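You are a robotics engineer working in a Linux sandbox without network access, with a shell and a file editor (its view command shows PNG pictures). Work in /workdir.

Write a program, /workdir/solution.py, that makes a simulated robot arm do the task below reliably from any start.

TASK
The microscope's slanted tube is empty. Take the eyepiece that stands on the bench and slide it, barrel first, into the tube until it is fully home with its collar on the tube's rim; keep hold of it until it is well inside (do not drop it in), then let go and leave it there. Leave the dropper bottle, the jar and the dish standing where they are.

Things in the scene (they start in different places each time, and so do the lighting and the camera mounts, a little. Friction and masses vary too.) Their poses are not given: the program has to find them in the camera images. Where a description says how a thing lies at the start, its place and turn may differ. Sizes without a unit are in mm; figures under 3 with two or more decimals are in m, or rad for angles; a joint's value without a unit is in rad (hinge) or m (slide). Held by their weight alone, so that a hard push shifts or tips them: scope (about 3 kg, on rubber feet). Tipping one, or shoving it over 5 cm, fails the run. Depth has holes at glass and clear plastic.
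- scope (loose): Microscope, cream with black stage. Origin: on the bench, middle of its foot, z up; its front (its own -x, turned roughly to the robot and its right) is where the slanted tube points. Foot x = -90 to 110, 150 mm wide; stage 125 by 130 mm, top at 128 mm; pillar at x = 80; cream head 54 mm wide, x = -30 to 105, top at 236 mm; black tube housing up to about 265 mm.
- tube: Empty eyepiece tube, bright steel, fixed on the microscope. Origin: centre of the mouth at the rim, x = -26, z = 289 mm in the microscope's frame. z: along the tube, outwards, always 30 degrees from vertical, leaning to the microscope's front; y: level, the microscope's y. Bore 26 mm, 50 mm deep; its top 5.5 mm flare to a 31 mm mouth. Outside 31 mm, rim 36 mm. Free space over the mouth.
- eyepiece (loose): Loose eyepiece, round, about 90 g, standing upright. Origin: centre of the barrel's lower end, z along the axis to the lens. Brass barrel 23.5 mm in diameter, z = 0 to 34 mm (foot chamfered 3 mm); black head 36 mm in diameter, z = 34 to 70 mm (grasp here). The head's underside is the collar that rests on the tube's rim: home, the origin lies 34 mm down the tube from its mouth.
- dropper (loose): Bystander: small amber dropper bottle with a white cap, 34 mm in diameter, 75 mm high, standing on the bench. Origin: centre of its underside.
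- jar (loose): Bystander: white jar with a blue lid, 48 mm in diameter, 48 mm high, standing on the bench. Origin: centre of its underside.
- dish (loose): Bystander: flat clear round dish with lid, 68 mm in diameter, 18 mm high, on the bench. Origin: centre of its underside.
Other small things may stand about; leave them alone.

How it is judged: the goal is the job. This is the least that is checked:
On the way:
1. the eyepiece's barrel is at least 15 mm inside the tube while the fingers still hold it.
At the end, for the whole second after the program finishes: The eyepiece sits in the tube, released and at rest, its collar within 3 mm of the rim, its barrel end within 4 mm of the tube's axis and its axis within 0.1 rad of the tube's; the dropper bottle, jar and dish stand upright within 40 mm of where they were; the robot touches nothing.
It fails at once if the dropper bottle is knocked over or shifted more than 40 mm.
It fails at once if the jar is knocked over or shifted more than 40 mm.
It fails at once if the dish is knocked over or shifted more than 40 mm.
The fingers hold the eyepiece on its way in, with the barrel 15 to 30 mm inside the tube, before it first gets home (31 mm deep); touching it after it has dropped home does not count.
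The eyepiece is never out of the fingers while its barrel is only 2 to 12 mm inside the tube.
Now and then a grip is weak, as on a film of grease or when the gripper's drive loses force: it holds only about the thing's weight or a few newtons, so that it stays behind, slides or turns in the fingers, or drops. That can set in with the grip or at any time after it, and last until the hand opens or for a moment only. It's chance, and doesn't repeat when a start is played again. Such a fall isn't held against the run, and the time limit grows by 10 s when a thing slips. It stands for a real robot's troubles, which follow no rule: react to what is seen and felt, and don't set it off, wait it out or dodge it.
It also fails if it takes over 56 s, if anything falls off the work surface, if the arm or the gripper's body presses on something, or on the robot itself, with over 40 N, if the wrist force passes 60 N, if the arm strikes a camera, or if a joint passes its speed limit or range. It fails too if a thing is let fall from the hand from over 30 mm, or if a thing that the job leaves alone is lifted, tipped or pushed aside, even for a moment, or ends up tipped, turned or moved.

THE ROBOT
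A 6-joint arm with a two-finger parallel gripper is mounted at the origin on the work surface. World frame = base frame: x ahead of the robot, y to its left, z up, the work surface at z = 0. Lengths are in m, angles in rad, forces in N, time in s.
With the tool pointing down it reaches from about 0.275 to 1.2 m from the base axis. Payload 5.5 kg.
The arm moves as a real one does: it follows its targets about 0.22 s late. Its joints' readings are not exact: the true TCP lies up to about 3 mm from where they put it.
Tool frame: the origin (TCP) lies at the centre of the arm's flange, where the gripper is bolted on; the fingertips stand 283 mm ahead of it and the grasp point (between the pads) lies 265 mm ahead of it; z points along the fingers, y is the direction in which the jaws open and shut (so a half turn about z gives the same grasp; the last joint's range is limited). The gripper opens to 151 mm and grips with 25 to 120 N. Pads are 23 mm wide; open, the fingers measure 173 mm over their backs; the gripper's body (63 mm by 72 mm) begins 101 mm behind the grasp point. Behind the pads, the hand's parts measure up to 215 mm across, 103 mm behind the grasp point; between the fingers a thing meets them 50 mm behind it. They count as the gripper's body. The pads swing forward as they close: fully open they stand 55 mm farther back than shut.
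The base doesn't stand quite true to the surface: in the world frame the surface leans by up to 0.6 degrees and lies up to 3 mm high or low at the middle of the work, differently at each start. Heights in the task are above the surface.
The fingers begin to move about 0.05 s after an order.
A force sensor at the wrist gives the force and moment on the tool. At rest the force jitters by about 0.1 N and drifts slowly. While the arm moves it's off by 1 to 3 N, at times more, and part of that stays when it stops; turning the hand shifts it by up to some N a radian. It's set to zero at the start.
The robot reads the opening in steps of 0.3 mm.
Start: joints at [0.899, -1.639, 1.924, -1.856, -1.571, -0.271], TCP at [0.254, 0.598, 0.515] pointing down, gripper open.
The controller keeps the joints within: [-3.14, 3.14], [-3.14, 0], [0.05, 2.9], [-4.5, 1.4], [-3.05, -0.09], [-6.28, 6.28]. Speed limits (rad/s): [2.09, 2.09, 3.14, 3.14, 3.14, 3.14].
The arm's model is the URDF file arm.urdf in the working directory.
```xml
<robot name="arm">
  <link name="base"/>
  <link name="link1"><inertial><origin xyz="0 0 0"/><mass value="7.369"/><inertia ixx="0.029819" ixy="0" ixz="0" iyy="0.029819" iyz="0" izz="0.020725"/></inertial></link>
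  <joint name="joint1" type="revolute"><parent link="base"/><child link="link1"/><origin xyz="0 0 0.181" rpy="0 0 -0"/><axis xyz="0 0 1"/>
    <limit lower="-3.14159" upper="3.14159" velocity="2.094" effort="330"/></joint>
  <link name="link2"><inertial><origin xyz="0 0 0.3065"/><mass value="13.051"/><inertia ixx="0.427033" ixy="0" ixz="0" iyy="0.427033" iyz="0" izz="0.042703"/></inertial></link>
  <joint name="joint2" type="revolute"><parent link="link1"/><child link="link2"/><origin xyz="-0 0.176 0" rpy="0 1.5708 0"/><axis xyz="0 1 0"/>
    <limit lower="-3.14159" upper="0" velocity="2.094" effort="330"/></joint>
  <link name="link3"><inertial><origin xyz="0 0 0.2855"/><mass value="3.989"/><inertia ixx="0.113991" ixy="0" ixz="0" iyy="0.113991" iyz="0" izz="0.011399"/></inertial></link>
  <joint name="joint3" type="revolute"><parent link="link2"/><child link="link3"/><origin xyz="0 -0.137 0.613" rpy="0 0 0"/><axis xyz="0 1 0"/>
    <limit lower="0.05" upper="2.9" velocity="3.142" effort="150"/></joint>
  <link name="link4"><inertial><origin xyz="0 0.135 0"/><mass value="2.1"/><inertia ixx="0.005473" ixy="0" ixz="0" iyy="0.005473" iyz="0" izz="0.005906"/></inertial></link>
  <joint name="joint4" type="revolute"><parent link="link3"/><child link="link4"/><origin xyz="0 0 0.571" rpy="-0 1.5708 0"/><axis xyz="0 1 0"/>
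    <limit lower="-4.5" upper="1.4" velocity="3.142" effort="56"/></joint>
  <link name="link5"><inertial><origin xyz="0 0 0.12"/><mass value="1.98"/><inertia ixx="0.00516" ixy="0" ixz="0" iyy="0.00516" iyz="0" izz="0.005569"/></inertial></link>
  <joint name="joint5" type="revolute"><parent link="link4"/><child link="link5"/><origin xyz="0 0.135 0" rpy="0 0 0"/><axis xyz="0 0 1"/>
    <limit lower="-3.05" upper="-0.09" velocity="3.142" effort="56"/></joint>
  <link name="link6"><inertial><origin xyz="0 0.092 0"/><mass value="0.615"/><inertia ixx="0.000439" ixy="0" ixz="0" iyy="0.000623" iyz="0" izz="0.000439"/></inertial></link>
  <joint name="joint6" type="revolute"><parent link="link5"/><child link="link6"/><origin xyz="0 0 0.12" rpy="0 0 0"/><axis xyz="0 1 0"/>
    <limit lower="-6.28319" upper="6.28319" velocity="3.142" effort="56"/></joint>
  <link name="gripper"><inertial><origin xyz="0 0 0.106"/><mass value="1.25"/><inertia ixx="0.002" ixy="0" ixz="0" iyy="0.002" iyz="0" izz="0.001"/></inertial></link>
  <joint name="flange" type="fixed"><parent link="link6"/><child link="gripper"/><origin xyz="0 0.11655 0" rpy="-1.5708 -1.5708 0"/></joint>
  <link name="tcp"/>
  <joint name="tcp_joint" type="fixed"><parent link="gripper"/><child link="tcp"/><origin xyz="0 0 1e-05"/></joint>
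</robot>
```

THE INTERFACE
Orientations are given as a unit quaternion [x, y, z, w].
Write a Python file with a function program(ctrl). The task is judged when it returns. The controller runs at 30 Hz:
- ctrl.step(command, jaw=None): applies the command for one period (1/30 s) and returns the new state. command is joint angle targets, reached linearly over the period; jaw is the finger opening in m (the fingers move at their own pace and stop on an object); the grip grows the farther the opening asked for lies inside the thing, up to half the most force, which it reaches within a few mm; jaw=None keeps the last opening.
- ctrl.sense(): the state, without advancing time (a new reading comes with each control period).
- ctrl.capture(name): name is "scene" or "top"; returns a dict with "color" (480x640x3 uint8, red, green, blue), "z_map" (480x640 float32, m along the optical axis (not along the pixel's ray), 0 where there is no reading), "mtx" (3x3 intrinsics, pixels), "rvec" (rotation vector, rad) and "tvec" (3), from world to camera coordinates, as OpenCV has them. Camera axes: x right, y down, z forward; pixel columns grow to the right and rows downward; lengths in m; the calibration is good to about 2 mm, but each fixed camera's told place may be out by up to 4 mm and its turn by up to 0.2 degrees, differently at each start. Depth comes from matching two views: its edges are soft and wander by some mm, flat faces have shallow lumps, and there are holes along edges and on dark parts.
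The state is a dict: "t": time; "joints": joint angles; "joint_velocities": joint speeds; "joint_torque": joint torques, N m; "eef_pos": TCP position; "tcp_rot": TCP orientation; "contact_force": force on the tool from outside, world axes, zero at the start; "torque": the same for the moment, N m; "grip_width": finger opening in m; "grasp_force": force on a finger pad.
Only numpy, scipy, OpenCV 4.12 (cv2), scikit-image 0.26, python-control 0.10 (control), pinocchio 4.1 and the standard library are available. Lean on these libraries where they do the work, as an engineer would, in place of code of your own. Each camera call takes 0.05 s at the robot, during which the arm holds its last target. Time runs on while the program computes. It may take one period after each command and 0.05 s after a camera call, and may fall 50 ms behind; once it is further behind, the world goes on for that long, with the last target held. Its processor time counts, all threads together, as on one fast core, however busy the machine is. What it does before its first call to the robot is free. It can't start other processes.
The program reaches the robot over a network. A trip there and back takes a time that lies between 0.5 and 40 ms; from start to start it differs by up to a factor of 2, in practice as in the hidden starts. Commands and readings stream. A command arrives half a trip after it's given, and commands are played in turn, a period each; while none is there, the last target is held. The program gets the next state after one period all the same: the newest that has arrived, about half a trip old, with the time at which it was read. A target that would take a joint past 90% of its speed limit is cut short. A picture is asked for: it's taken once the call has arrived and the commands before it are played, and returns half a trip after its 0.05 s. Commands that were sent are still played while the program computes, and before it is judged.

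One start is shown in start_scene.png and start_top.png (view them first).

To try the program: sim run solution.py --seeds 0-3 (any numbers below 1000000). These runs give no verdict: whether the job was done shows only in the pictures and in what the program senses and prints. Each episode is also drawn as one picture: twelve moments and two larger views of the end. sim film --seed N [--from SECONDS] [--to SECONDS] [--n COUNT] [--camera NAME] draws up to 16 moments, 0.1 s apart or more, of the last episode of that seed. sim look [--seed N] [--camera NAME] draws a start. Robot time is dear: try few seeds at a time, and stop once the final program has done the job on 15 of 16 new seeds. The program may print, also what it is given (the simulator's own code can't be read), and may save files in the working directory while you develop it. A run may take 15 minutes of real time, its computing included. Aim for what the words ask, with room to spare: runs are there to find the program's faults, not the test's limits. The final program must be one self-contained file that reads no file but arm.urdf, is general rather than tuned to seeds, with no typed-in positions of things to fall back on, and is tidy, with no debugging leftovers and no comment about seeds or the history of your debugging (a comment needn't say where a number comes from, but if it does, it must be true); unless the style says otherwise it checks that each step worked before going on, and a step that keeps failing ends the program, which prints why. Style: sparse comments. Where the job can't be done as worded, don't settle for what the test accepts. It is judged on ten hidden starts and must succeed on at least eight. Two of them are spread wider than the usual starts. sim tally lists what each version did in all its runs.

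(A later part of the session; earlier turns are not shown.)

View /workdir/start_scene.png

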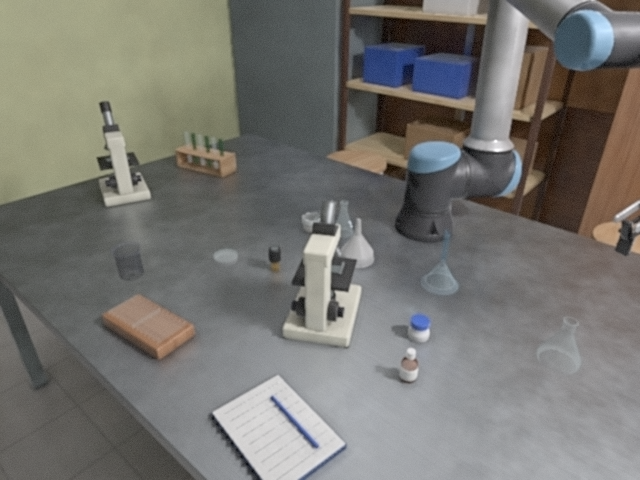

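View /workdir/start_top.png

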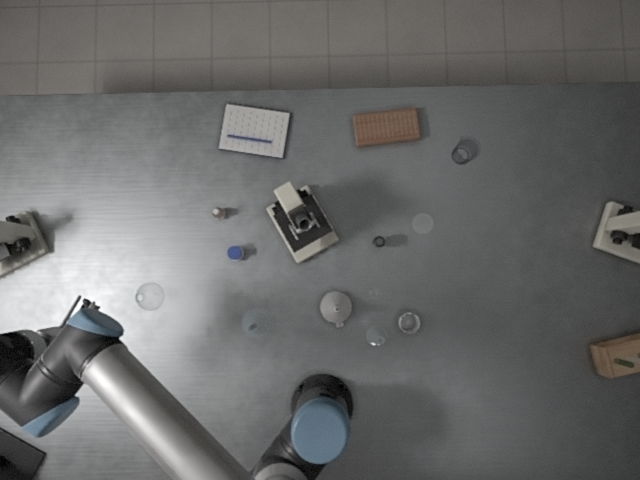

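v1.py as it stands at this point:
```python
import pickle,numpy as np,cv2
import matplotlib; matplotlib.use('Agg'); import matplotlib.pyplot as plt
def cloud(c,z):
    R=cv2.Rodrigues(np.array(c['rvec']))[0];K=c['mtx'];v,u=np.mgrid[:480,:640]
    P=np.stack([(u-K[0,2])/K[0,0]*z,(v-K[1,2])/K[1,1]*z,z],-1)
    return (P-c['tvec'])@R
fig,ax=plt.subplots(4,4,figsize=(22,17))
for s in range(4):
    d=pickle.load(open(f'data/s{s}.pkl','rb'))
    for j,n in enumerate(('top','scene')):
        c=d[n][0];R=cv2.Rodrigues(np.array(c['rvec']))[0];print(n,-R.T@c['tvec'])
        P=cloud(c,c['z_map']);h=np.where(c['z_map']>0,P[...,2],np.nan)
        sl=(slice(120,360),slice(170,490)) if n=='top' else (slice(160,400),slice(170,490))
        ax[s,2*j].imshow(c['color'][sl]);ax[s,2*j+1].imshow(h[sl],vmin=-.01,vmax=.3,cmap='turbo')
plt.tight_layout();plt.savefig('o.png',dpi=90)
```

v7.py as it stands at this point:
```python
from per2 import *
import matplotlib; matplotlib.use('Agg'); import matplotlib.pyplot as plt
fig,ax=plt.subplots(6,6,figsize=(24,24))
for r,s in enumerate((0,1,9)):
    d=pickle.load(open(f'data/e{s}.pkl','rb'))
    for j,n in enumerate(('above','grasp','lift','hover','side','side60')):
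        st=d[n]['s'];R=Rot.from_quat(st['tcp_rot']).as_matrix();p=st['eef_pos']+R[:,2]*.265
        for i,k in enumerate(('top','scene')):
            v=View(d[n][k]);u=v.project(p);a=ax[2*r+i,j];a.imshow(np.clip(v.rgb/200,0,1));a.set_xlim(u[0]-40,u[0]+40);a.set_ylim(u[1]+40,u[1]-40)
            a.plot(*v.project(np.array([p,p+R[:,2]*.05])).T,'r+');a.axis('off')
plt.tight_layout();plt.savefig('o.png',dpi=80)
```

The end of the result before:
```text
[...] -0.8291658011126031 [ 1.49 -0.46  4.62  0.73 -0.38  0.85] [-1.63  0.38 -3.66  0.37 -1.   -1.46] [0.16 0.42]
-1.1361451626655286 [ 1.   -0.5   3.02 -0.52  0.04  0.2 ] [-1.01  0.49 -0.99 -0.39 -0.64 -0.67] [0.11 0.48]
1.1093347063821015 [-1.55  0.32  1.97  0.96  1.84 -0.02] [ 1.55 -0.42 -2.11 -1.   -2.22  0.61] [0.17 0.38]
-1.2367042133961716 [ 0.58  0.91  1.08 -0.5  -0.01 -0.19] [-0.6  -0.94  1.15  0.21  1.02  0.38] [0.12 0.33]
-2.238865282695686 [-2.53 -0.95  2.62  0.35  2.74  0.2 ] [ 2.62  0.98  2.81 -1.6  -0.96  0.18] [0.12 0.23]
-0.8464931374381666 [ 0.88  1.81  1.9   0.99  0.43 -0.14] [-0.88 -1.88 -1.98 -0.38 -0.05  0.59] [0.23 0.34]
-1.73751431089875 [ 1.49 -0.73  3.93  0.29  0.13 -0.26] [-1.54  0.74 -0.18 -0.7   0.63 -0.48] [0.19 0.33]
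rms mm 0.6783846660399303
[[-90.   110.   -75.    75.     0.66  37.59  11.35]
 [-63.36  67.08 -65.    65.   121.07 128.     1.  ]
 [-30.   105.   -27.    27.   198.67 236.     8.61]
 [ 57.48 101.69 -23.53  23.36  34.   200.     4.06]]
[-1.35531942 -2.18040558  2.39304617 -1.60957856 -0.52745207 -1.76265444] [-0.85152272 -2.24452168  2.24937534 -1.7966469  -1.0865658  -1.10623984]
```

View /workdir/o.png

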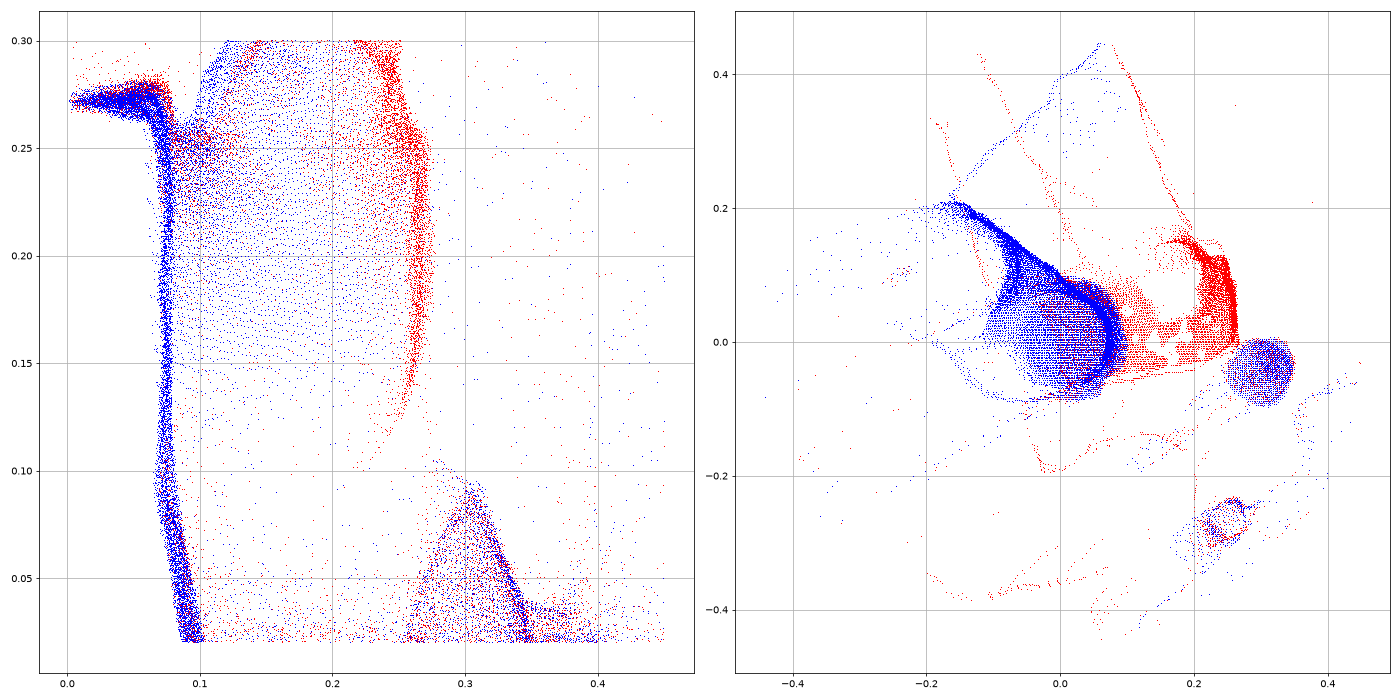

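```bash
cd /workdir; cat > solution.py <<'E'
"""Pick up the eyepiece and slide it into the microscope's slanted tube.

The microscope's outline is fitted in both cameras, which also makes the cameras agree.
The held barrel is then measured in the same cameras, so their errors and the arm's cancel.
The jaws close along the scene camera's line of sight at the tube: that camera thus sees
any slide or turn in the fingers. The wrist force guides the last millimetres.
"""
import itertools
from dataclasses import dataclass

import cv2
import numpy as np
import pinocchio as pin
from scipy import ndimage
from scipy.optimize import least_squares
from scipy.spatial import cKDTree

DT = 1 / 30
X, Y, Z = np.eye(3)

GRASP_POINT = 0.265
JAW_OPEN, JAW_RELEASE, JAW_GRIP = 0.066, 0.056, 0.025
TRAVEL_Z = 0.39
JOINT_LOW = np.array([-1.75, -3.0, 0.2, -4.35, -2.85, -6.1])
JOINT_HIGH = np.array([2.0, -0.15, 2.75, 1.25, -0.3, 6.1])

BARREL_R, BARREL_L, CHAMFER = 0.01175, 0.034, 0.003
HEAD_R, HEAD_MID, EYEPIECE_L = 0.018, 0.052, 0.070
GRIP_AT = 0.055

MOUTH = np.array([-0.026, 0, 0.289])
TUBE_AXIS = np.array([-0.5, 0, np.sqrt(0.75)])
# Foot, stage, head, pillar: x, y and z ranges, edge rounding; then bright (1) or dark (-1).
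SCOPE_BOXES = 1e-3 * np.array([[-90, 110, -75, 75, 2, 36, 7],
                               [-62.5, 62.5, -65, 65, 119, 128, 1],
                               [-30, 105, -27, 27, 199, 236, 7],
                               [57.5, 102, -23.5, 23.5, 34, 200, 4]])
SCOPE_SHADES = (1, -1, 1, 1)
# Housing, tube, knobs and objectives, which only hide edges.
SCOPE_CLUTTER = 1e-3 * np.array([[-40, 34, -24, 24, 236, 265], [-45, -5, -18, 18, 260, 298],
                                 [55, 105, -62, 62, 50, 100], [-30, 30, -25, 25, 140, 200]])


class Fault(Exception):
    """A step failed and the job may be tried again."""


class Stop(Exception):
    """The job cannot go on."""


def unit(v):
    return v / np.linalg.norm(v, axis=-1, keepdims=True)


def turn(axis, angle):
    return pin.exp3(np.asarray(axis, float) * angle)


def angle_between(a, b):
    return np.linalg.norm(pin.log3(a.T @ b))


def smooth(u):
    return u ** 3 * (10 - 15 * u + 6 * u * u)


# ---------------------------------------------------------------- vision

class View:
    """The mean of a few frames from one camera."""

    def __init__(self, shots):
        self.K = np.array(shots[0]["mtx"], float)
        self.R = cv2.Rodrigues(np.array(shots[0]["rvec"], float))[0]
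        self.eye = -self.R.T @ np.ravel(shots[0]["tvec"])
        self.rgb = np.mean([s["color"] for s in shots], axis=0, dtype=np.float32)
        self.gray = self.rgb @ np.float32([0.299, 0.587, 0.114])
        self.chroma = self.rgb[..., :2] - self.rgb[..., 2:]
        depths = np.array([s["z_map"] for s in shots])
        count = (depths > 0).sum(0, dtype=np.float32)
        self.valid = count > 0
        self.depth = depths.sum(0) / np.maximum(count, 1)

    def corrected(self, fix):
        """The camera's turn and place after a correction (shift, rotation vector)."""
        return self.R @ pin.exp3(-fix[3:6]), self.eye + fix[:3]

    def project(self, points, fix=None):
        R, eye = (self.R, self.eye) if fix is None else self.corrected(fix)
        p = (points - eye) @ R.T
        return p[..., :2] / p[..., 2:] * self.K.diagonal()[:2] + self.K[:2, 2]

    def rays(self, uv):
        xy = (uv - self.K[:2, 2]) / self.K.diagonal()[:2]
        return xy @ self.R[:2] + self.R[2]

    def at_height(self, uv, z):
        rays = self.rays(np.asarray(uv, float))
        return self.eye + rays * (z - self.eye[2]) / rays[..., 2:]

    def cloud(self):
        uv = np.dstack(np.meshgrid(*map(np.arange, self.depth.shape[::-1])))
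        return self.eye + self.rays(uv) * self.depth[..., None]

    def tint(self):
        return self.chroma / cv2.GaussianBlur(self.gray + 5, (0, 0), 1.7)[..., None]


def sample(image, uv, order=1):
    return ndimage.map_coordinates(image, [uv[..., 1], uv[..., 0]], order=order, mode="nearest")


def over_bench(points):
    return (points[..., 0] > 0.2) & (points[..., 0] < 1.0) & (abs(points[..., 1]) < 0.65)


def relief(view):
    """A view's points, their heights above the bench, and the bench's slope."""
    cloud = view.cloud()
    flat = cloud[::4, ::4][view.valid[::4, ::4]]
    flat = flat[over_bench(flat) & (abs(flat[:, 2]) < 0.03)]
    A = np.c_[flat[:, :2], np.ones(len(flat))]
    keep = np.ones(len(flat), bool)
    for tolerance in (0.01, 0.006, 0.004, 0.004):
        plane = np.linalg.lstsq(A[keep], flat[keep, 2], rcond=None)[0]
        keep = abs(A @ plane - flat[:, 2]) < tolerance
    height = np.where(view.valid, cloud @ np.r_[-plane[:2], 1] - plane[2], 0)
    return cloud, height, plane[:2]


def find_edges(image, uv, normals, shades, reach):
    """The strongest step in brightness along each normal, and a weight for it."""
    offsets = np.arange(-reach, reach + 0.01, 0.25)
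    line = uv[:, None] + offsets[:, None] * normals[:, None]
    half = 0.75 * normals[:, None]
    step = (sample(image, line - half) - sample(image, line + half)) * shades[:, None]
    step = ndimage.gaussian_filter1d(step, 1.5, axis=1, mode="nearest")
    peak = step.argmax(1)
    k, rows = peak.clip(1, len(offsets) - 2), np.arange(len(uv))
    a, b, c = step[rows, k - 1], step[rows, k], step[rows, k + 1]
    shift = offsets[k] + 0.125 * (a - c) / np.minimum(a - 2 * b + c, -1e-6)
    found = peak == k
    return uv + (found * shift)[:, None] * normals, found * np.clip(b / 25 - 0.15, 0, 1)


def soften(residual, scale):
    return residual * (1 + (residual / scale) ** 2) ** -0.3


def scope_outline(eye):
    """Points, outward normals and shades of the outline seen from a point in the scope's frame."""
    rows = []
    for index, box in enumerate(SCOPE_BOXES):
        core = box[:6].reshape(3, 2) + [box[6], -box[6]]
        others = np.vstack([np.delete(SCOPE_BOXES, index, 0)[:, :6], SCOPE_CLUTTER])
        for along, side_i, side_j in itertools.product(range(3), (0, 1), (0, 1)):
            i, j = (along + 1) % 3, (along + 2) % 3
            stations = np.arange(core[along, 0] + 0.003, core[along, 1] - 0.003, 0.004)
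            facing_i = (eye[i] > core[i, side_i]) == side_i
            facing_j = (eye[j] > core[j, side_j]) == side_j
            if facing_i == facing_j or not len(stations):
                continue
            points = np.zeros((len(stations), 3))
            points[:, along], points[:, i], points[:, j] = stations, core[i, side_i], core[j, side_j]
            normal = unit(np.cross(np.eye(3)[along], eye - points[0]))
            normal *= np.sign(normal @ (points[0] - core.mean(1)))
            points += box[6] * normal
            low = (others[:, None, 0::2] - 0.003 - points) / (eye - points)
            high = (others[:, None, 1::2] + 0.003 - points) / (eye - points)
            enter, leave = np.minimum(low, high).max(2), np.maximum(low, high).min(2)
            seen = points[~((enter < leave) & (leave > 0)).any(0)]
            rows += [(*point, *normal, SCOPE_SHADES[index]) for point in seen]
    rows = np.array(rows)
    return rows[:, :3], rows[:, 3:6], rows[:, 6]


def rough_scope(cloud, height):
    """x, y and yaw of the microscope without an eyepiece, from its head seen from above."""
    labels, _ = ndimage.label((height > 0.2) & (height < 0.4) & over_bench(cloud))
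    found = []
    for label, box in enumerate(ndimage.find_objects(labels), 1):
        mask = labels[box] == label
        if mask.sum() < 400:
            continue
        xy, heights = cloud[box][mask][:, :2], height[box][mask]
        middle = xy.mean(0)
        spread, axes = np.linalg.eigh(np.cov(xy.T))
        back = -axes[:, 1] * np.sign((xy - middle) @ axes[:, 1] @ heights)
        error = np.linalg.norm(np.sqrt(12 * spread) - [0.05, 0.14])
        if error < 0.04 and 0.25 < np.percentile(heights, 98) < 0.305:
            found.append((error, *(middle - 0.03 * back), np.arctan2(back[1], back[0])))
    if not found:
        raise Fault("no microscope with an empty tube in view")
    return np.array(min(found)[1:])


def scope_frame(x):
    up = unit(np.r_[-x[4:6], 1])
    left = unit(np.cross(up, [np.cos(x[3]), np.sin(x[3]), 0]))
    return np.c_[np.cross(left, up), left, up], x[:3]


def fit_scope(views, rough, slope):
    """The microscope's frame and a correction for each of the top and scene cameras."""
    # Place, yaw and bench slope; then per camera: shift, turn and the bloom of bright edges.
    prior = np.r_[rough[:2], (rough[:2] - [0.55, 0]) @ slope, rough[2], slope, np.zeros(14)]
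    sigma = np.r_[0.02, 0.02, 0.002, 0.2, 0.003, 0.003, np.tile([0.003] * 3 + [0.002] * 3 + [0.3], 2)]
    x = prior.copy()

    def edges(i, reach, search):
        R, origin = scope_frame(x)
        view, fix = views[i], x[6 + 7 * i:]
        points, outward, shades = scope_outline((view.eye - origin) @ R)
        uv = view.project(points @ R.T + origin, fix)
        normals = unit(view.project((points + 1e-3 * outward) @ R.T + origin, fix) - uv)
        if search:
            shifts = np.array(list(itertools.product(range(-14, 15), repeat=2)))[:, None]
            step = (sample(view.gray, uv - 1.5 * normals + shifts, 0)
                    - sample(view.gray, uv + 1.5 * normals + shifts, 0))
            uv = uv + shifts[np.clip(step * shades, -40, 40).sum(1).argmax()]
        return points, normals, shades, *find_edges(view.gray, uv, normals, shades, reach)

    def misses(x):
        R, origin = scope_frame(x)
        for i, (points, normals, shades, found, weights) in enumerate(seen):
            uv = views[i].project(points @ R.T + origin, x[6 + 7 * i:])
            yield ((uv - found) * normals).sum(1) + x[12 + 7 * i] * shades, weights

    def residuals(x):
        return np.concatenate([soften(m, 0.4) * w / 0.7 for m, w in misses(x)] + [(x - prior) / sigma])

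    for stage, (cameras, reach) in enumerate([(1, 4), (1, 2), (2, 2.5), (2, 1.5), (2, 1.5)]):
        seen = [edges(i, reach, search=(stage, i) == (2, 1)) for i in range(cameras)]
        x = least_squares(residuals, x, x_scale=sigma, max_nfev=10, ftol=1e-4).x
    if min(np.mean((abs(m) < 0.8) & (w > 0)) for m, w in misses(x)) < 0.4:
        raise Fault("the microscope's outline does not fit the pictures")
    return scope_frame(x), (x[6:12], x[13:19])


class BarrelPatch:
    """Explains the colour in part of a picture as a brass barrel before a known background."""

    def __init__(self, view, background, centre, half=20):
        self.view = view
        u, v = np.rint(view.project(centre)).astype(int).clip(half, np.array(view.gray.shape[::-1]) - half)
        box = np.s_[v - half:v + half, u - half:u + half]
        self.uv = np.dstack(np.meshgrid(np.arange(u - half, u + half), np.arange(v - half, v + half)))
        self.gray, self.behind = view.gray[box] / 100, background[box]
        self.chroma = view.chroma[box][2:-2, 2:-2].reshape(-1, 2)
        self.scale = np.sqrt(np.mean((self.chroma - np.median(self.chroma, axis=0)) ** 2)) + 1

    def cover(self, centre, up):
        """How much of each pixel is barrel, and how much is head or fingers."""
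        view = self.view
        toward = unit(view.eye - centre)
        cos = up @ toward
        sin = np.sqrt(max(1 - cos * cos, 1e-4))
        across = unit(np.cross(up, toward))
        uv = view.project(np.array([centre, centre + 1e-3 * across, centre + 1e-3 * np.cross(toward, across)]))
        to_metres = 1e-3 * np.linalg.inv(uv[1:] - uv[0])
        pixel = np.linalg.norm(to_metres[0])
        s, h = np.moveaxis((self.uv - uv[0]) @ to_metres, -1, 0)
        h = h + BARREL_L / 2 * sin

        def bulge(radius):
            return np.sqrt(np.maximum(radius ** 2 - s * s, 0))

        def inside(distance):
            return np.clip(distance / pixel / 1.5 + 0.5, 0, 1)

        tip = np.clip(abs(s) - BARREL_R + CHAMFER, 0, CHAMFER) * sin - abs(cos) * bulge(BARREL_R - CHAMFER / 2)
        collar = BARREL_L * sin - cos * bulge(HEAD_R if cos > 0 else BARREL_R)
        barrel = inside(BARREL_R - abs(s)) * inside(h - tip) * inside(collar - h)
        return barrel, inside(h - collar) * inside(HEAD_R + 0.003 - abs(s))

    def explain(self, barrel, head):
        rest = np.clip(1 - barrel - head, 0, 1)
        terms = np.dstack([barrel, barrel * self.gray, head, rest, rest[..., None] * self.behind])
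        # Colour is more blurred than brightness in these cameras.
        terms = cv2.GaussianBlur(terms * self.gray[..., None], (0, 0), 1.7)[2:-2, 2:-2].reshape(-1, 6)
        gains = np.linalg.solve(terms.T @ terms + 1e-3 * np.eye(6), terms.T @ self.chroma)
        brass = (terms[:, :2] @ gains[:2]).mean(1).sum() / (terms[:, 0].sum() * 100 + 1e-6)
        return (terms @ gains - self.chroma).ravel() / self.scale, brass

    def misfit(self, centre, up):
        return self.explain(*self.cover(centre, up))[0]

    def shows_barrel(self, centre, up):
        barrel, head = self.cover(centre, up)
        misfit, brass = self.explain(barrel, head)
        without = self.explain(0 * barrel, head)[0]
        return brass > 0.2 and misfit @ misfit < 0.5 * (without @ without)


def new_brass(view, background):
    """How much more yellow each pixel is than in the background."""
    return cv2.GaussianBlur((view.chroma - background * view.gray[..., None]).mean(2), (0, 0), 1.5)


def find_standing(view, cloud, height, bench_z):
    """The origin of an upright eyepiece in the top view: a dark post about 70 mm high."""
    labels, _ = ndimage.label(ndimage.binary_fill_holes((height > 0.03) & over_bench(cloud)))
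    found = []
    for label, box in enumerate(ndimage.find_objects(labels), 1):
        mask = labels[box] == label
        if not 50 < mask.sum() < 300 or not 0.047 < np.percentile(height[box][mask], 90) < 0.09:
            continue
        uv = np.array(ndimage.center_of_mass(mask))[::-1] + [box[1].start, box[0].start]
        around = cv2.getRectSubPix(view.gray, (37, 37), tuple(uv))
        brightness = view.rgb[box][mask].max(1) / np.median(around)
        colour = np.ptp(view.rgb[box][mask], axis=1).mean() / np.median(around)
        if np.median(brightness) < 0.85 and colour < 0.15:
            found.append((np.median(brightness) + np.percentile(brightness, 90) + 2 * colour, *uv))
    if not found:
        return None
    uv = np.array(min(found)[1:])
    head = view.at_height(uv, bench_z(view.at_height(uv, HEAD_MID)) + HEAD_MID)

    angles = np.linspace(0, 2 * np.pi, 48, endpoint=False)
    outward = np.c_[np.cos(angles), np.sin(angles), 0 * angles]
    far_side = outward @ (head - view.eye) > 0
    rim = np.where(far_side[:, None], (HEAD_R - 0.001) * outward + 0.016 * Z, HEAD_R * outward - 0.016 * Z)
    for reach in (4, 2.5, 1.5):
        uv = view.project(head + rim)
        normals = unit(view.project(head + rim + 1e-3 * outward) - uv)
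        edges, weights = find_edges(view.gray, uv, normals, -np.ones(len(uv)), reach)

        def residuals(x):
            miss = ((view.project(head + rim + [x[0], x[1], 0]) - edges) * normals).sum(1)
            return np.r_[soften(miss, 0.5) * np.sqrt(weights), x / 0.01]

        head = head + np.r_[least_squares(residuals, np.zeros(2), x_scale=1e-3).x, 0]
    return head - HEAD_MID * Z


def find_lying(view, cloud, height, bench_z, background):
    """The origin and axis of an eyepiece on its side: new brass next to a dark, raised head."""
    clear = ~ndimage.maximum_filter(height > 0.1, 7) & over_bench(cloud) & view.valid
    score = new_brass(view, background) * clear * (ndimage.maximum_filter(height, 5) > 0.01)
    headings = np.linspace(0, 2 * np.pi, 72, endpoint=False)
    ups = np.c_[np.cos(headings), np.sin(headings), 0 * headings]
    spots = np.array(list(itertools.product((0.023, 0.031, 0.039, 0.047), (-0.012, 0, 0.012))))
    for _ in range(5):
        v, u = np.unravel_index(score.argmax(), score.shape)
        cv2.circle(score, (int(u), int(v)), 10, 0, -1)
        centre = view.at_height([u, v], HEAD_R)
        support = np.percentile(sample(height, view.project(centre + 0.03 * ups), 0), 30)
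        centre = view.at_height([u, v], bench_z(centre) + HEAD_R + (support if support > 0.007 else 0))
        head = spots[:, :1, None] * ups + spots[:, 1:, None] * np.cross(Z, ups)
        uv = view.project(centre + head)
        around = np.median(sample(view.gray, view.project(centre + 0.07 * ups)))
        dark = 1 - sample(view.gray, uv).mean(0) / around
        raised = sample(np.where(view.valid, height - support, 0.02), uv).clip(0, 0.036).mean(0)
        best = (dark + raised / 0.04).argmax()
        if dark[best] < 0.1 or raised[best] < 0.012:
            continue
        patch = BarrelPatch(view, background, centre, 14)
        shift = least_squares(lambda x: patch.misfit(centre + np.r_[x, 0], ups[best]), np.zeros(2),
                              x_scale=1e-3, bounds=(-0.01, 0.01), max_nfev=15).x
        centre = centre + np.r_[shift, 0]
        if patch.shows_barrel(centre, ups[best]):
            up = ups[ndimage.gaussian_filter1d(sample(view.gray, view.project(centre + head)).mean(0), 2, mode="wrap")
                     .__add__(1e3 * (ups @ ups[best] < 0.9)).argmin()]
            return centre - BARREL_L / 2 * up, up
    return None


def obstacle_points(top, scene, cloud, height):
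    """Points that fill what stands on the bench, glass included, the arm left out."""
    labels, _ = ndimage.label(height > 0.14)
    arm = np.isin(labels, np.unique(labels[height > 0.36]))
    bench = ~ndimage.maximum_filter(arm, 21)
    solid = ndimage.binary_opening(height > 0.012) & bench & over_bench(cloud)
    tops = cloud[::2, ::2][solid[::2, ::2]]
    filled = (tops[:, None] - np.arange(0, 0.32, 0.012)[:, None] * Z).reshape(-1, 3)

    # Glass is where both cameras have a hole.
    holes = ndimage.binary_opening(~top.valid, np.ones((4, 4))) & bench
    uv = 2.0 * np.argwhere(holes[::2, ::2])[:, ::-1]
    glass = np.vstack([top.at_height(uv, z) for z in np.arange(0.015, 0.15, 0.015)])
    glass = glass[over_bench(glass)]
    unseen = sample(scene.depth, scene.project(glass), 0) == 0
    return np.vstack([filled[filled[:, 2] > 0], glass[unseen | (glass[:, 2] < 0.02)]])


# ---------------------------------------------------------------- the arm

@dataclass
class Hold:
    """The eyepiece in the hand: its barrel's middle from the grasp point, and its turn about y."""
    centre: np.ndarray
    pitch: float

    def up(self):
        return -turn(Y, self.pitch)[:, 2]

    def gripped_at(self):
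        return BARREL_L / 2 - self.centre @ self.up()

    def hand_pose(self, origin, up, jaw):
        """The hand's pose that puts the eyepiece at a given origin and axis."""
        jaw = unit(jaw - (jaw @ up) * up)
        R = np.c_[np.cross(up, jaw), jaw, -up] @ turn(Y, -self.pitch)
        return R, origin + BARREL_L / 2 * up - R @ self.centre


def hand_spheres():
    half = JAW_OPEN / 2
    pads = [(x, side * (half + 0.005), z, 0.008)
            for x in (-0.006, 0.006) for side in (-1, 1) for z in (0.006, -0.01)]
    links = [(0, side * (half + 0.012), z, 0.022) for side in (-1, 1) for z in (-0.04, -0.065, -0.09, -0.115)]
    body = [(0, 0, z, 0.048) for z in (-0.135, -0.17, -0.21, -0.25)]
    wrist = [(0, 0, z, 0.058) for z in (-0.31, -0.38)]
    return np.array(pads + links + body + wrist)


class Arm:
    """Kinematics and motion. A pose is the hand's rotation and its grasp point."""
    HAND = hand_spheres()

    def __init__(self, ctrl):
        self.ctrl = ctrl
        self.model = pin.buildModelFromUrdf("arm.urdf")
        self.data = self.model.createData()
        self.tcp = self.model.getFrameId("tcp")
        self.state = ctrl.sense()
        self.q = np.array(self.state["joints"], float)
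        self.R, self.p = self.pose(self.q)
        self.carrying = False

    def pose(self, q=None):
        pin.framesForwardKinematics(self.model, self.data, np.array(self.state["joints"]) if q is None else q)
        tcp = self.data.oMf[self.tcp]
        return tcp.rotation.copy(), tcp.translation + GRASP_POINT * tcp.rotation[:, 2]

    def solve(self, R, p, q):
        goal = pin.SE3(R, p - GRASP_POINT * R[:, 2])
        for _ in range(15):
            pin.framesForwardKinematics(self.model, self.data, q)
            error = pin.log6(self.data.oMf[self.tcp].actInv(goal)).vector
            if abs(error).max() < 1e-5:
                return q
            change = np.linalg.solve(pin.computeFrameJacobian(self.model, self.data, q, self.tcp), error)
            q = q + change / max(1, abs(change).max() / 0.4)
        return None

    def path(self, q, R, p, count=10):
        """Joint angles along the straight move from q to a pose; None if it is out of easy reach."""
        R0, p0 = self.pose(q)
        spin = pin.log3(R @ R0.T)
        path = [q]
        for u in np.arange(1, count + 1) / count:
            q = self.solve(pin.exp3(u * spin) @ R0, p0 + u * (p - p0), q)
            if q is None or (q < JOINT_LOW).any() or (q > JOINT_HIGH).any():
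                return None
            if np.linalg.norm(self.data.oMi[5].translation[:2]) < 0.19:
                return None
            path.append(q)
        return np.array(path)

    def spheres(self, q):
        """Spheres (x, y, z, radius) that cover the hand with its wrist, and the two long links."""
        R, p = self.pose(q)
        joints = self.data.oMi
        hand = np.c_[self.HAND[:, :3] @ R.T + p, self.HAND[:, 3]]
        wrist = np.c_[[joints[4].act(0.135 * Y), joints[4].translation], [0.06, 0.06]]
        links = [(*joints[j].act(length * u * Z), radius) for j, length, radius in ((2, 0.613, 0.07), (3, 0.571, 0.055))
                 for u in np.linspace(0, 1, 9)]
        return np.vstack([hand, wrist]), np.array(links)

    def roomy(self, q):
        """Whether the wrist is clear of the base axis and the hand is clear of the arm."""
        hand, links = self.spheres(q)
        hand, links = hand[:-2, None], links[:-2]
        gaps = np.linalg.norm(hand[..., :3] - links[:, :3], axis=2) - hand[..., 3] - links[:, 3]
        return gaps.min() > 0.02 and np.linalg.norm(self.data.oMi[5].translation[:2]) > 0.215

    def hides(self, q, point, eye):
        spheres = np.vstack(self.spheres(q))[8:]
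        offsets, toward = spheres[:, :3] - point, unit(eye - point)
        along = np.maximum(offsets @ toward, 0)
        return (np.linalg.norm(offsets - along[:, None] * toward, axis=1) < spheres[:, 3] + 0.015).any()

    def force(self):
        return np.array(self.state["contact_force"])

    def holds(self):
        return 0.029 < self.state["grip_width"] < 0.041

    def step(self, R=None, p=None, jaw=None):
        if R is not None:
            q = self.solve(R, p, self.q)
            if q is None:
                raise Fault("a pose is out of reach")
            self.q, self.R, self.p = q, R, p
        self.state = self.ctrl.step(self.q, jaw)

    def check_grip(self):
        if self.carrying and not self.holds():
            raise Fault("the eyepiece slipped out of the fingers")

    def rest(self, seconds, jaw=None):
        """Holds the target and returns the mean wrist force."""
        forces = []
        for _ in range(round(seconds / DT)):
            self.step(jaw=jaw)
            forces.append(self.force())
        self.check_grip()
        return np.mean(forces, axis=0)

    def settle(self):
        for _ in range(30):
            if np.linalg.norm(self.pose()[1] - self.p) < 5e-4 and abs(self.state["joints"] - self.q).max() < 2e-3:
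                break
            self.step()
        self.check_grip()

    def set_jaw(self, width, speed=0.07):
        start = self.state["grip_width"]
        for jaw in np.linspace(start, width, int(abs(width - start) / speed / DT) + 2):
            self.step(jaw=jaw)
        self.rest(0.2)

    def move(self, R, p, speed=0.45, limit=20.0, jaw=None):
        """A smooth straight move at up to a mean speed. It backs off if the force passes the limit."""
        path = self.path(self.q, R, p, 16)
        if path is None:
            raise Fault("a move is out of reach")
        R0, p0, spin = self.R, self.p, pin.log3(R @ self.R.T)
        distance = np.linalg.norm(p - p0)
        turning = (16 * abs(np.diff(path, axis=0)) / self.model.velocityLimit).max()
        seconds = max(0.3, distance / speed, np.sqrt(distance / 0.22), 3.2 * turning, 1.1 * np.sqrt(np.linalg.norm(spin)))
        count, zero = int(np.ceil(seconds / DT)), self.force()
        for u in smooth(np.arange(1, count + 1) / count):
            self.step(pin.exp3(u * spin) @ R0, p0 + u * (p - p0), jaw)
            if np.linalg.norm(self.force() - zero) > limit:
                self.give_way(0.003 * unit(self.force() - zero))
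                raise Fault("the hand ran into something")
        self.check_grip()

    def give_way(self, shift):
        """Draws the target back to where the hand is, plus a shift."""
        R0, p0 = self.R, self.p
        R, p = self.pose()
        for u in np.arange(1, 5) / 4:
            self.step(pin.exp3(u * pin.log3(R @ R0.T)) @ R0, p0 + u * (p + shift - p0))

    def travel(self, R, p, jaw=None):
        """Rises above everything on the bench, then moves to a pose up there."""
        if self.p[2] < TRAVEL_Z - 0.02:
            self.move(self.R, np.r_[self.p[:2], TRAVEL_Z], jaw=jaw)
        self.move(R, p, jaw=jaw)


# ---------------------------------------------------------------- the job

class Job:
    CAMERAS = ("top", "scene")

    def __init__(self, ctrl):
        self.ctrl, self.arm = ctrl, Arm(ctrl)
        self.lookout = self.arm.R, np.r_[self.arm.p[:2], TRAVEL_Z]
        self.fixes = dict.fromkeys(self.CAMERAS, np.zeros(6))
        self.hold = self.spot = None
        self.at_tube = False

    def look(self, name, frames=2):
        view = View([self.ctrl.capture(name) for _ in range(frames)])
        view.R, view.eye = view.corrected(self.fixes[name])
        self.arm.state = self.ctrl.sense()
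        return view

    def bench_z(self, point):
        return self.scope_origin[2] - (point - self.scope_origin)[:2] @ self.bench_up[:2]

    def survey(self):
        for _ in range(3):
            views = [self.look(name, 3) for name in self.CAMERAS]
            cloud, height, slope = relief(views[0])
            try:
                (R, self.scope_origin), fixes = fit_scope(views, rough_scope(cloud, height), slope)
                break
            except Fault as fault:
                why = fault
        else:
            raise Stop(why)
        self.bench_up, self.axis, self.mouth = R[:, 2], R @ TUBE_AXIS, R @ MOUTH + self.scope_origin
        self.fixes = dict(zip(self.CAMERAS, fixes))
        for view, fix in zip(views, fixes):
            view.R, view.eye = view.corrected(fix)
        self.eyes = {name: view.eye for name, view in zip(self.CAMERAS, views)}
        self.backgrounds = {name: view.tint() for name, view in zip(self.CAMERAS, views)}
        return views

    def find_eyepiece(self, top, scene):
        """The eyepiece's origin and axis, or None. Also maps what stands around it."""
        cloud, height, _ = relief(top)
        origin = find_standing(top, cloud, height, self.bench_z)
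        found = (origin, self.bench_up) if origin is not None else find_lying(
            top, cloud, height, self.bench_z, self.backgrounds["top"])
        if found is not None:
            points = obstacle_points(top, scene, cloud, height)
            offsets, line = (points - found[0])[:, :2], found[1][:2]
            offsets -= np.clip(offsets @ line, 0, EYEPIECE_L - 0.01)[:, None] * line
            self.obstacles = cKDTree(points[np.linalg.norm(offsets, axis=1) > HEAD_R + 0.015])
        return found

    def search(self):
        """Moves the arm out of the cameras' way and finds the eyepiece at rest."""
        R, p = self.lookout
        for pose in ((R, p), (turn(Z, -1.8) @ R, turn(Z, -1.8) @ p)):
            self.arm.travel(*pose, JAW_OPEN)
            self.arm.rest(0.3)
            last = None
            for attempt in range(12):
                found = self.find_eyepiece(self.look("top"), self.look("scene", 1))
                if found is None and last is None and attempt:
                    break
                if found is not None and last is not None and np.linalg.norm(found[0] - last[0]) < 0.003:
                    return found
                last = found
                self.arm.rest(0.2)
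        raise Stop("the eyepiece is nowhere to be seen at rest on the bench")

    def clearance(self, q, pads=True):
        spheres = self.arm.spheres(q)[0][0 if pads else 8:]
        gaps = self.obstacles.query(spheres[:, :3], distance_upper_bound=0.12)[0] - spheres[:, 3]
        return min(gaps.min(), (spheres[8:, 2] - spheres[8:, 3]).min() + 0.01)

    def plan_insertion(self, hold, q):
        """The jaw direction at the tube, as near as can be to the scene camera's line of sight."""
        sight = self.eyes["scene"] - self.mouth
        for spin in (0, 0.25, -0.25, 0.5, -0.5):
            options = []
            for sign in (1, -1):
                jaw = sign * turn(self.axis, spin) @ sight
                over = self.arm.path(q, *hold.hand_pose(self.mouth + 0.05 * self.axis, self.axis, jaw))
                if over is None or not self.arm.roomy(over[-1]):
                    continue
                home = self.arm.path(over[-1], *hold.hand_pose(self.mouth - BARREL_L * self.axis, self.axis, jaw), 2)
                if home is not None and self.clearance(home[-1], pads=False) > 0.003:
                    options.append((abs(over[-1] - q).sum(), self.arm.pose(over[-1])[0][:, 1], over[-1]))
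            if options:
                return min(options, key=lambda option: option[0])
        return None

    def plan_grasp(self, origin, up):
        """The grasp with the most room that also lets the hand reach the tube."""
        if up[2] > 0.7:
            jaws = [turn(Z, yaw) @ X for yaw in np.arange(24) * np.pi / 12]
            choices = [(jaw, pitch, 0.0) for jaw in jaws for pitch in (0, 0.4, -0.4)]
        else:
            choices = [(sign * np.cross(Z, up), -sign * pitch, 0.007) for sign in (1, -1) for pitch in (0.9, 1.15, 1.4)]
        q_start = self.arm.path(self.arm.q, self.arm.R, np.r_[self.arm.p[:2], TRAVEL_Z], 3)[-1]
        options = []
        for jaw, pitch, lift in choices:
            hold = Hold(np.zeros(3), pitch)
            R = hold.hand_pose(origin, up, jaw)[0]
            p = origin + GRIP_AT * up + lift * Z
            hold.centre = (origin + BARREL_L / 2 * up - p) @ R
            over = self.arm.path(q_start, R, np.r_[p[:2], TRAVEL_Z], 6)
            down = None if over is None else self.arm.path(over[-1], R, p, 3)
            if down is None or not self.arm.roomy(down[-1]):
                continue
            room = self.clearance(down[-1])
            if room > -0.003:
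                cost = -min(room, 0.03) / 0.005 + 4 * abs(pitch) + 0.2 * angle_between(R, self.arm.R)
                options.append((cost, R, p, hold, over[-1]))
        for _, R, p, hold, q in sorted(options, key=lambda option: option[0]):
            if self.plan_insertion(hold, q):
                return R, p, hold
        raise Stop("there is no grasp that is clear of the things around and reaches the tube")

    def pick(self, origin, up):
        arm = self.arm
        R, p, self.hold = self.plan_grasp(origin, up)
        arm.travel(R, np.r_[p[:2], TRAVEL_Z], JAW_OPEN)
        arm.move(R, p + 0.045 * Z)
        arm.rest(0.2)
        arm.move(R, p, speed=0.04, limit=6)
        arm.settle()
        self.spot = origin, up, R[:, 1]
        for _ in range(3):
            arm.set_jaw(JAW_GRIP)
            if not arm.holds():
                raise Fault("the fingers did not close on the eyepiece's head")
            if arm.state["grasp_force"] > 25:
                break
            arm.set_jaw(JAW_RELEASE)
        arm.carrying = True
        arm.move(R, p + 0.028 * Z, speed=0.06, limit=40)
        arm.rest(0.2)
        arm.move(R, np.r_[p[:2], TRAVEL_Z], speed=0.3)

    def plan_showing(self, jaw, q_tube):
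        """A pose near the tube, with the jaws along the same line, in which both cameras see the barrel."""
        arm, side = self.arm, np.cross(self.axis, jaw)
        front = unit(self.axis * [1, 1, 0])
        options = []
        for lean, ahead, aside in itertools.product(np.radians(np.arange(-80, 81, 10)), (0, 0.06, -0.06), (0, 0.06, -0.06)):
            up = turn(jaw, lean) @ self.axis
            centre = self.mouth + 0.08 * Z + ahead * front + aside * side
            slant = max(abs(up @ unit(eye - centre)) for eye in self.eyes.values())
            if slant < 0.6:
                ring = centre + 0.02 * np.vstack([np.eye(3), -np.eye(3)])
                colour = sum(sample(self.backgrounds[name][..., 0], self.views[name].project(ring)).std()
                             for name in self.CAMERAS)
                options.append((0.3 * abs(lean) + slant + 2 * np.hypot(ahead, aside) + 4 * colour, centre, up))
        for _, centre, up in sorted(options, key=lambda option: option[0]):
            R, p = self.hold.hand_pose(centre - BARREL_L / 2 * up, up, jaw)
            path = arm.path(q_tube, R, p, 5)
            if path is None or not arm.roomy(path[-1]) or self.clearance(path[-1]) < 0.02:
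                continue
            if not any(arm.hides(path[-1], centre, eye) for eye in self.eyes.values()):
                there = arm.path(arm.q, R, p)
                if there is not None and arm.path(there[-1], *arm.pose(q_tube)) is not None:
                    return R, p
        raise Fault("there is no pose in which both cameras see the barrel")

    def measure_hold(self, names):
        """Updates the hold from the barrel in the pictures and returns how far its tip has moved.

        One camera cannot tell the place along the jaws, which stays as it was.
        """
        self.arm.settle()
        views = [self.look(name) for name in names]
        self.arm.check_grip()
        R, p = self.arm.pose()
        old = self.hold
        free_y = len(names) > 1

        grid = np.array(np.meshgrid(np.arange(-0.066, 0.067, 0.003),
                                    np.arange(-0.012, 0.013, 0.003) if free_y else old.centre[1],
                                    np.arange(-0.03, 0.067, 0.003))).reshape(3, -1).T
        grid = grid[abs(np.hypot(grid[:, 0], grid[:, 2]) - 0.043) < 0.022]
        scores = [sample(new_brass(view, self.backgrounds[name]), view.project(grid @ R.T + p)).clip(0)
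                  for name, view in zip(names, views)]
        blob = grid[np.prod(scores, axis=0).argmax()]
        starts = [old]
        if np.linalg.norm(blob - old.centre) > 0.005:
            swing = np.arctan2(blob[0], blob[2]) - np.arctan2(old.centre[0], old.centre[2])
            starts.append(Hold(blob, old.pitch + swing * (abs(swing) > 0.3)))

        for start in reversed(starts):
            patches = [BarrelPatch(view, self.backgrounds[name], p + R @ start.centre)
                       for name, view in zip(names, views)]

            def hold_at(x):
                return Hold(start.centre + x[:3] * [1, free_y, 1], start.pitch + x[3])

            def residuals(x):
                hold = hold_at(x)
                misfits = [patch.misfit(p + R @ hold.centre, R @ hold.up()) for patch in patches]
                return np.r_[np.concatenate(misfits), x[:3] / 0.02, 3 * soften(hold.pitch - old.pitch, 0.05) / 0.05]

            hold = hold_at(least_squares(residuals, np.zeros(4), x_scale=[1e-3] * 3 + [0.05], max_nfev=12, ftol=1e-3).x)
            if all(patch.shows_barrel(p + R @ hold.centre, R @ hold.up()) for patch in patches):
                self.hold = hold
                if not 0.042 < hold.gripped_at() < 0.082:
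                    raise Fault("the eyepiece has slid too far in the fingers")
                return np.linalg.norm(hold.centre - old.centre - BARREL_L / 2 * (hold.up() - old.up()))
        return None

    def line_up(self, jaw):
        """Brings the barrel's tip just above the mouth. Returns once it is seen to stay put."""
        gap = 0.035
        for _ in range(6):
            self.arm.move(*self.hold.hand_pose(self.mouth + gap * self.axis, self.axis, jaw), speed=0.2)
            self.at_tube = True
            moved = self.measure_hold(["scene"])
            if moved is None:
                gap = 0.022 if gap > 0.03 else 0.045
            elif gap < 0.02 and moved < 0.002:
                self.arm.move(*self.hold.hand_pose(self.mouth + 0.006 * self.axis, self.axis, jaw), speed=0.03, limit=5)
                return
            else:
                gap = 0.012
        raise Fault("the barrel cannot be lined up with the tube")

    def slide(self, depth):
        """Advances down the tube, yielding to side forces, until stopped. Returns the barrel's depth."""
        arm = self.arm
        arm.settle()
        zero = arm.rest(0.2)
        R, target, entry = arm.R, arm.p.copy(), arm.p + depth * self.axis
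        force, deepest, stalled = np.zeros(3), depth, 0.0
        while stalled < 1.5:
            arm.check_grip()
            force += 0.5 * (arm.force() - zero - force)
            push = force @ self.axis
            side = force - push * self.axis
            depth, asked = (entry - arm.pose()[1]) @ self.axis, (entry - target) @ self.axis
            if push > 3 and depth > BARREL_L - 0.004 or depth > BARREL_L + 0.008 or np.linalg.norm(force) > 25:
                break
            speed = np.interp(asked, [0.006, 0.012, BARREL_L - 0.007, BARREL_L - 0.002], [0.008, 0.016, 0.016, 0.004])
            speed *= np.clip(1.15 - max(push, np.linalg.norm(side)) / 5, -0.3, 1)
            give = np.clip(0.0006 * (np.linalg.norm(side) - 0.8), 0, 0.004)
            target = target + DT * (give * side / (np.linalg.norm(side) + 1e-9) - speed * self.axis)
            arm.step(R, target)
            deepest, stalled = (depth, 0.0) if depth > deepest + 0.0005 else (deepest, stalled + DT)
        arm.give_way(np.zeros(3))
        return depth

    def insert(self):
        arm = self.arm
        plan = self.plan_insertion(self.hold, arm.q)
        if plan is None:
            raise Fault("the tube is out of reach with this grasp")
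        _, jaw, q_tube = plan
        for _ in range(2):
            arm.travel(*self.plan_showing(jaw, q_tube))
            if self.measure_hold(self.CAMERAS) is not None:
                break
        else:
            raise Fault("the barrel is not to be seen in the hand")
        for _ in range(3):
            self.line_up(jaw)
            depth = self.slide(-0.006)
            if depth > BARREL_L - 0.004:
                return
            print(f"The barrel stuck {depth * 1e3:.0f} mm down the tube; lining it up again.")
            arm.move(arm.R, arm.p + (depth + 0.02) * self.axis, speed=0.04, limit=40)
        raise Fault("the barrel keeps sticking in the tube")

    def leave_tube(self):
        arm = self.arm
        arm.carrying = False
        arm.set_jaw(JAW_RELEASE)
        rise = 0.11 - (arm.p - self.mouth) @ self.axis
        arm.move(arm.R, arm.p + rise * self.axis, speed=0.1)
        arm.settle()
        self.at_tube = False

    def tube_state(self):
        """'empty', 'proud' (some barrel still shows) or 'home', as the scene camera sees it."""
        view = self.look("scene", 3)
        heights = np.arange(0.024, 0.034, 0.002)
        points = self.mouth + heights[:, None] * self.axis
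        depth = sample(view.depth, view.project(points), 0)
        if np.mean(depth < (points - view.eye) @ view.R[2] + 0.06) < 0.5:
            return "empty"
        uv = view.project(self.mouth + np.arange(0, 0.016, 0.002)[:, None] * self.axis)
        brass = sample(view.tint().mean(2), uv).max()
        return "proud" if brass > 0.2 else "home"

    def press_home(self):
        """Pushes on the eyepiece's top with the shut fingertips."""
        arm = self.arm
        fingertips = Hold(np.array([0, self.hold.centre[1], 0.018 + EYEPIECE_L - BARREL_L / 2]), 0.0)
        arm.move(*fingertips.hand_pose(self.mouth + 0.03 * self.axis, self.axis, arm.R[:, 1]), jaw=0.0)
        arm.move(arm.R, arm.p - 0.028 * self.axis, speed=0.03, limit=5)
        self.at_tube = True
        self.slide(-0.002)
        arm.move(arm.R, arm.p + 0.03 * self.axis, speed=0.06, limit=40)
        self.leave_tube()

    def finish(self):
        """Lets go at the tube and returns whether the eyepiece is home."""
        self.leave_tube()
        for presses in range(3):
            state = self.tube_state()
            if state != "proud":
                return state == "home"
            if presses < 2:
                print("The collar is not on the rim; pressing it home.")
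                self.press_home()
        raise Stop("the eyepiece is in the tube but will not go home")

    def put_back(self):
        """Sets a badly held eyepiece down where it was picked up."""
        arm = self.arm
        if self.at_tube:
            arm.move(arm.R, arm.p + 0.05 * self.axis, speed=0.05, limit=40)
            self.at_tube = False
        R, p = self.hold.hand_pose(*self.spot)
        arm.travel(R, np.r_[p[:2], TRAVEL_Z])
        arm.move(R, p + 0.025 * Z, speed=0.3)
        arm.settle()
        zero = arm.rest(0.2)
        while (arm.force() - zero)[2] < 2.5 and arm.p[2] > p[2] - 0.012:
            arm.step(R, arm.p - 0.01 * DT * Z)
        arm.give_way(np.zeros(3))

    def recover(self):
        """Empties the hand after a fault. Returns whether the eyepiece is home all the same."""
        arm = self.arm
        if arm.carrying and arm.holds():
            try:
                self.put_back()
            except Fault as fault:
                if arm.holds():
                    raise Stop(f"the eyepiece cannot be put back: {fault}")
        arm.carrying = False
        if self.at_tube:
            return self.finish()
        arm.set_jaw(JAW_OPEN)
        return False

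    def run(self):
        views = self.survey()
        self.views = dict(zip(self.CAMERAS, views))
        found = self.find_eyepiece(*views)
        for _ in range(4):
            try:
                self.pick(*(found or self.search()))
                self.insert()
                if self.finish():
                    return
                raise Fault("the eyepiece is not in the tube")
            except Fault as fault:
                print(f"At {self.arm.state['t']:.1f} s: {fault}.")
                if self.recover():
                    print("It went home in the tube as it slipped.")
                    return
            found = None
        raise Stop("four attempts have failed")


def program(ctrl):
    try:
        Job(ctrl).run()
        print("The eyepiece is home in the tube.")
    except (Stop, Fault) as why:
        print(f"Stopped: {why}.")
E
cat > off.py <<'E'
import pickle,time,sys,numpy as np
import solution as S
from scipy.spatial.transform import Rotation as Rot
np.set_printoptions(linewidth=200,suppress=True,precision=2)
class Fake:
    def __init__(s,d,st): s.d=d;s.st=st;s.i=0
    def sense(s): return s.st
    def capture(s,n): s.i+=1;return s.d[n][s.i%len(s.d[n])]
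    def step(s,q,jaw=None): return s.st
if __name__=='__main__':
  for s in range(12):
    d=pickle.load(open(f'data/s{s}.pkl','rb'));J=S.Job(Fake(d,d['s']));t0=time.process_time();v=J.survey();J.views=dict(zip(J.CAMERAS,v));t1=time.process_time()
    f=J.find_eyepiece(*v);t2=time.process_time();R,p,h=J.plan_grasp(*f);t3=time.process_time()
    A=J.arm;q=A.path(A.q,R,np.r_[p[:2],.39])[-1];room=J.clearance(A.path(q,R,p)[-1]);A.q=q;J.hold=h;_,jaw,qt=J.plan_insertion(h,q);Rs,ps=J.plan_showing(jaw,qt);t4=time.process_time()
    print(s,np.diff([t0,t1,t2,t3,t4]),J.mouth*1e3,f[0]*1e3,h.pitch,round(room,3),qt,A.path(q,Rs,ps)[-1],(ps-J.mouth)*1e3)
  for s in (0,1,9):
    d=pickle.load(open(f'data/e{s}.pkl','rb'));F=Fake(d['init'],d['log'][0][0]);J=S.Job(F);v=J.survey();J.arm.settle=lambda:None
    J.hold=S.Hold(np.array([0,0,.035]),0.)
    for n,c in(('side60',J.CAMERAS),('side',['scene']),('hover',['scene'])):
        F.d=d[n];F.st=d[n]['s'];t0=time.process_time();m=J.measure_hold(c);print(s,n,m,J.hold.centre*1e3,np.degrees(J.hold.pitch),time.process_time()-t0)
E
OMP_NUM_THREADS=1 python off.py
```

```text
0 [3.47 0.56 0.13 0.02] [553.58 -39.87 289.32] [527.99 341.83   3.57] 0 0.031 [-0.89 -2.27  2.21 -1.71 -1.08  0.  ] [ 0.23 -1.59  2.65 -4.01 -2.52  0.64] [-28.28  25.05  84.09]
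1 [1.2  0.08 0.14 0.02] [698.65 -78.93 285.43] [422.76 221.28  -0.85] 0 0.079 [-0.73 -1.67  1.78 -1.56 -1.07 -0.12] [-0.46 -0.87  1.   -0.37 -1.24 -0.45] [ 6.04 61.23 93.05]
2 [1.04 0.1  0.17 0.03] [604.08  49.45 287.73] [ 405.24 -223.39   -4.19] 0 0.079 [-0.59 -2.18  2.2  -1.92 -1.14 -2.79] [ 0.44 -1.49  2.47 -3.75 -2.73 -2.29] [-27.59  25.52  85.59]
3 [0.23 0.07 0.13 0.02] [448.11 -13.   285.56] [470.67 374.1   -2.76] 0 0.043 [-1.16 -2.3   2.14 -1.22 -1.07 -0.32] [-0.72 -1.13  1.5  -0.48 -1.33 -0.51] [ 59.75 -77.21  81.91]
4 [0.25 0.09 0.13 0.02] [563.27  -0.76 289.18] [ 453.58 -166.16    0.38] 0 0.033 [-0.78 -2.25  2.2  -1.76 -1.1  -3.02] [ 0.34 -1.58  2.59 -3.88 -2.63 -2.41] [-28.14  25.03  85.1 ]
5 [0.23 0.07 0.13 0.02] [604.37 -50.21 287.51] [ 677.1  -232.48   -3.13] 0 0.031 [-0.84 -2.07  2.11 -1.72 -1.05 -3.16] [-0.6  -1.02  1.22 -0.48 -1.27 -3.59] [ 22.56 -28.82  90.24]
6 [0.21 0.08 0.12 0.02] [575.5   57.71 287.21] [ 428.07 -290.43   -2.06] 0 0.081 [-0.68 -2.17  2.16 -1.72 -1.07 -2.91] [-0.54 -1.12  1.42 -0.51 -1.15 -3.58] [ 21.08 -30.75  87.35]
7 [0.27 0.12 0.12 0.02] [599.16  33.61 289.36] [405.   406.76   2.22] 0 0.043 [-0.68 -2.16  2.18 -1.82 -1.08  0.23] [-0.55 -1.11  1.35 -0.53 -1.16 -0.42] [ 20.67 -30.24  90.11]
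8 [0.22 0.09 0.14 0.02] [565.21  60.82 287.27] [542.02 268.57  -2.16] 0 0.037 [-0.71 -2.06  2.07 -1.55 -1.05  0.14] [-0.58 -1.06  1.34 -0.49 -1.15 -0.43] [ 60.12 -75.59  80.89]
9 [0.51 0.08 0.16 0.03] [533.85 -75.42 286.54] [ 625.54 -292.61   -1.98] 0 0.033 [-0.98 -1.99  2.01 -1.4  -1.09 -3.4 ] [-0.64 -1.01  1.32 -0.4  -1.37 -3.64] [ 25.26 -28.18  83.43]
10 [0.61 0.23 0.16 0.03] [ 549.29 -130.28  287.61] [544.04 367.45   2.3 ] 0 0.047 [-1.06 -2.14  2.13 -1.61 -1.05 -0.28] [-0.7  -1.08  1.26 -0.52 -1.38 -0.45] [ 22.31 -28.1   92.52]
11 [0.53 0.09 0.41 0.03] [454.22 -16.97 286.82] [532.75 375.61  -3.04] -0.4 0.043 [-1.04 -2.16  2.06 -1.16 -1.15 -3.46] [-0.58 -1.05  1.45 -0.38 -1.33 -3.63] [ 75.83 -11.86  92.5 ]
0 side60 0.002893456203645998 [ 0.85 -2.62 35.74] 0.4290371399452393 0.11003023900000031
0 side 0.002165772205573872 [ 2.05 -2.62 37.5 ] 0.6344011306671224 0.0427145679999974
0 hover 0.0007641116203479376 [ 2.76 -2.62 37.43] 0.8182361689976576 0.04761998799999745
1 side60 0.00498717968710986 [ 1.71 -3.33 38.19] 0.6351617466527484 0.10838671300000158
1 side 0.0335427687253013 [34.91 -3.33 42.6 ] 0.7861159755611841 0.05966326000000066
1 hover 0.03591124484124056 [-0.89 -3.33 38.5 ] 1.203110221498417 0.06863441100000145
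9 side60 0.004485412879923737 [-3.98 -2.01 34.11] 0.25322232412149354 0.22607085699999985
9 side 0.03410837130293279 [-37.72  -2.01  28.79] 0.4206322482823153 0.14245589799999792
9 hover 0.04031658576165842 [ 2.22 -2.01 34.27] 0.42502581107545906 0.07727745400000074
```

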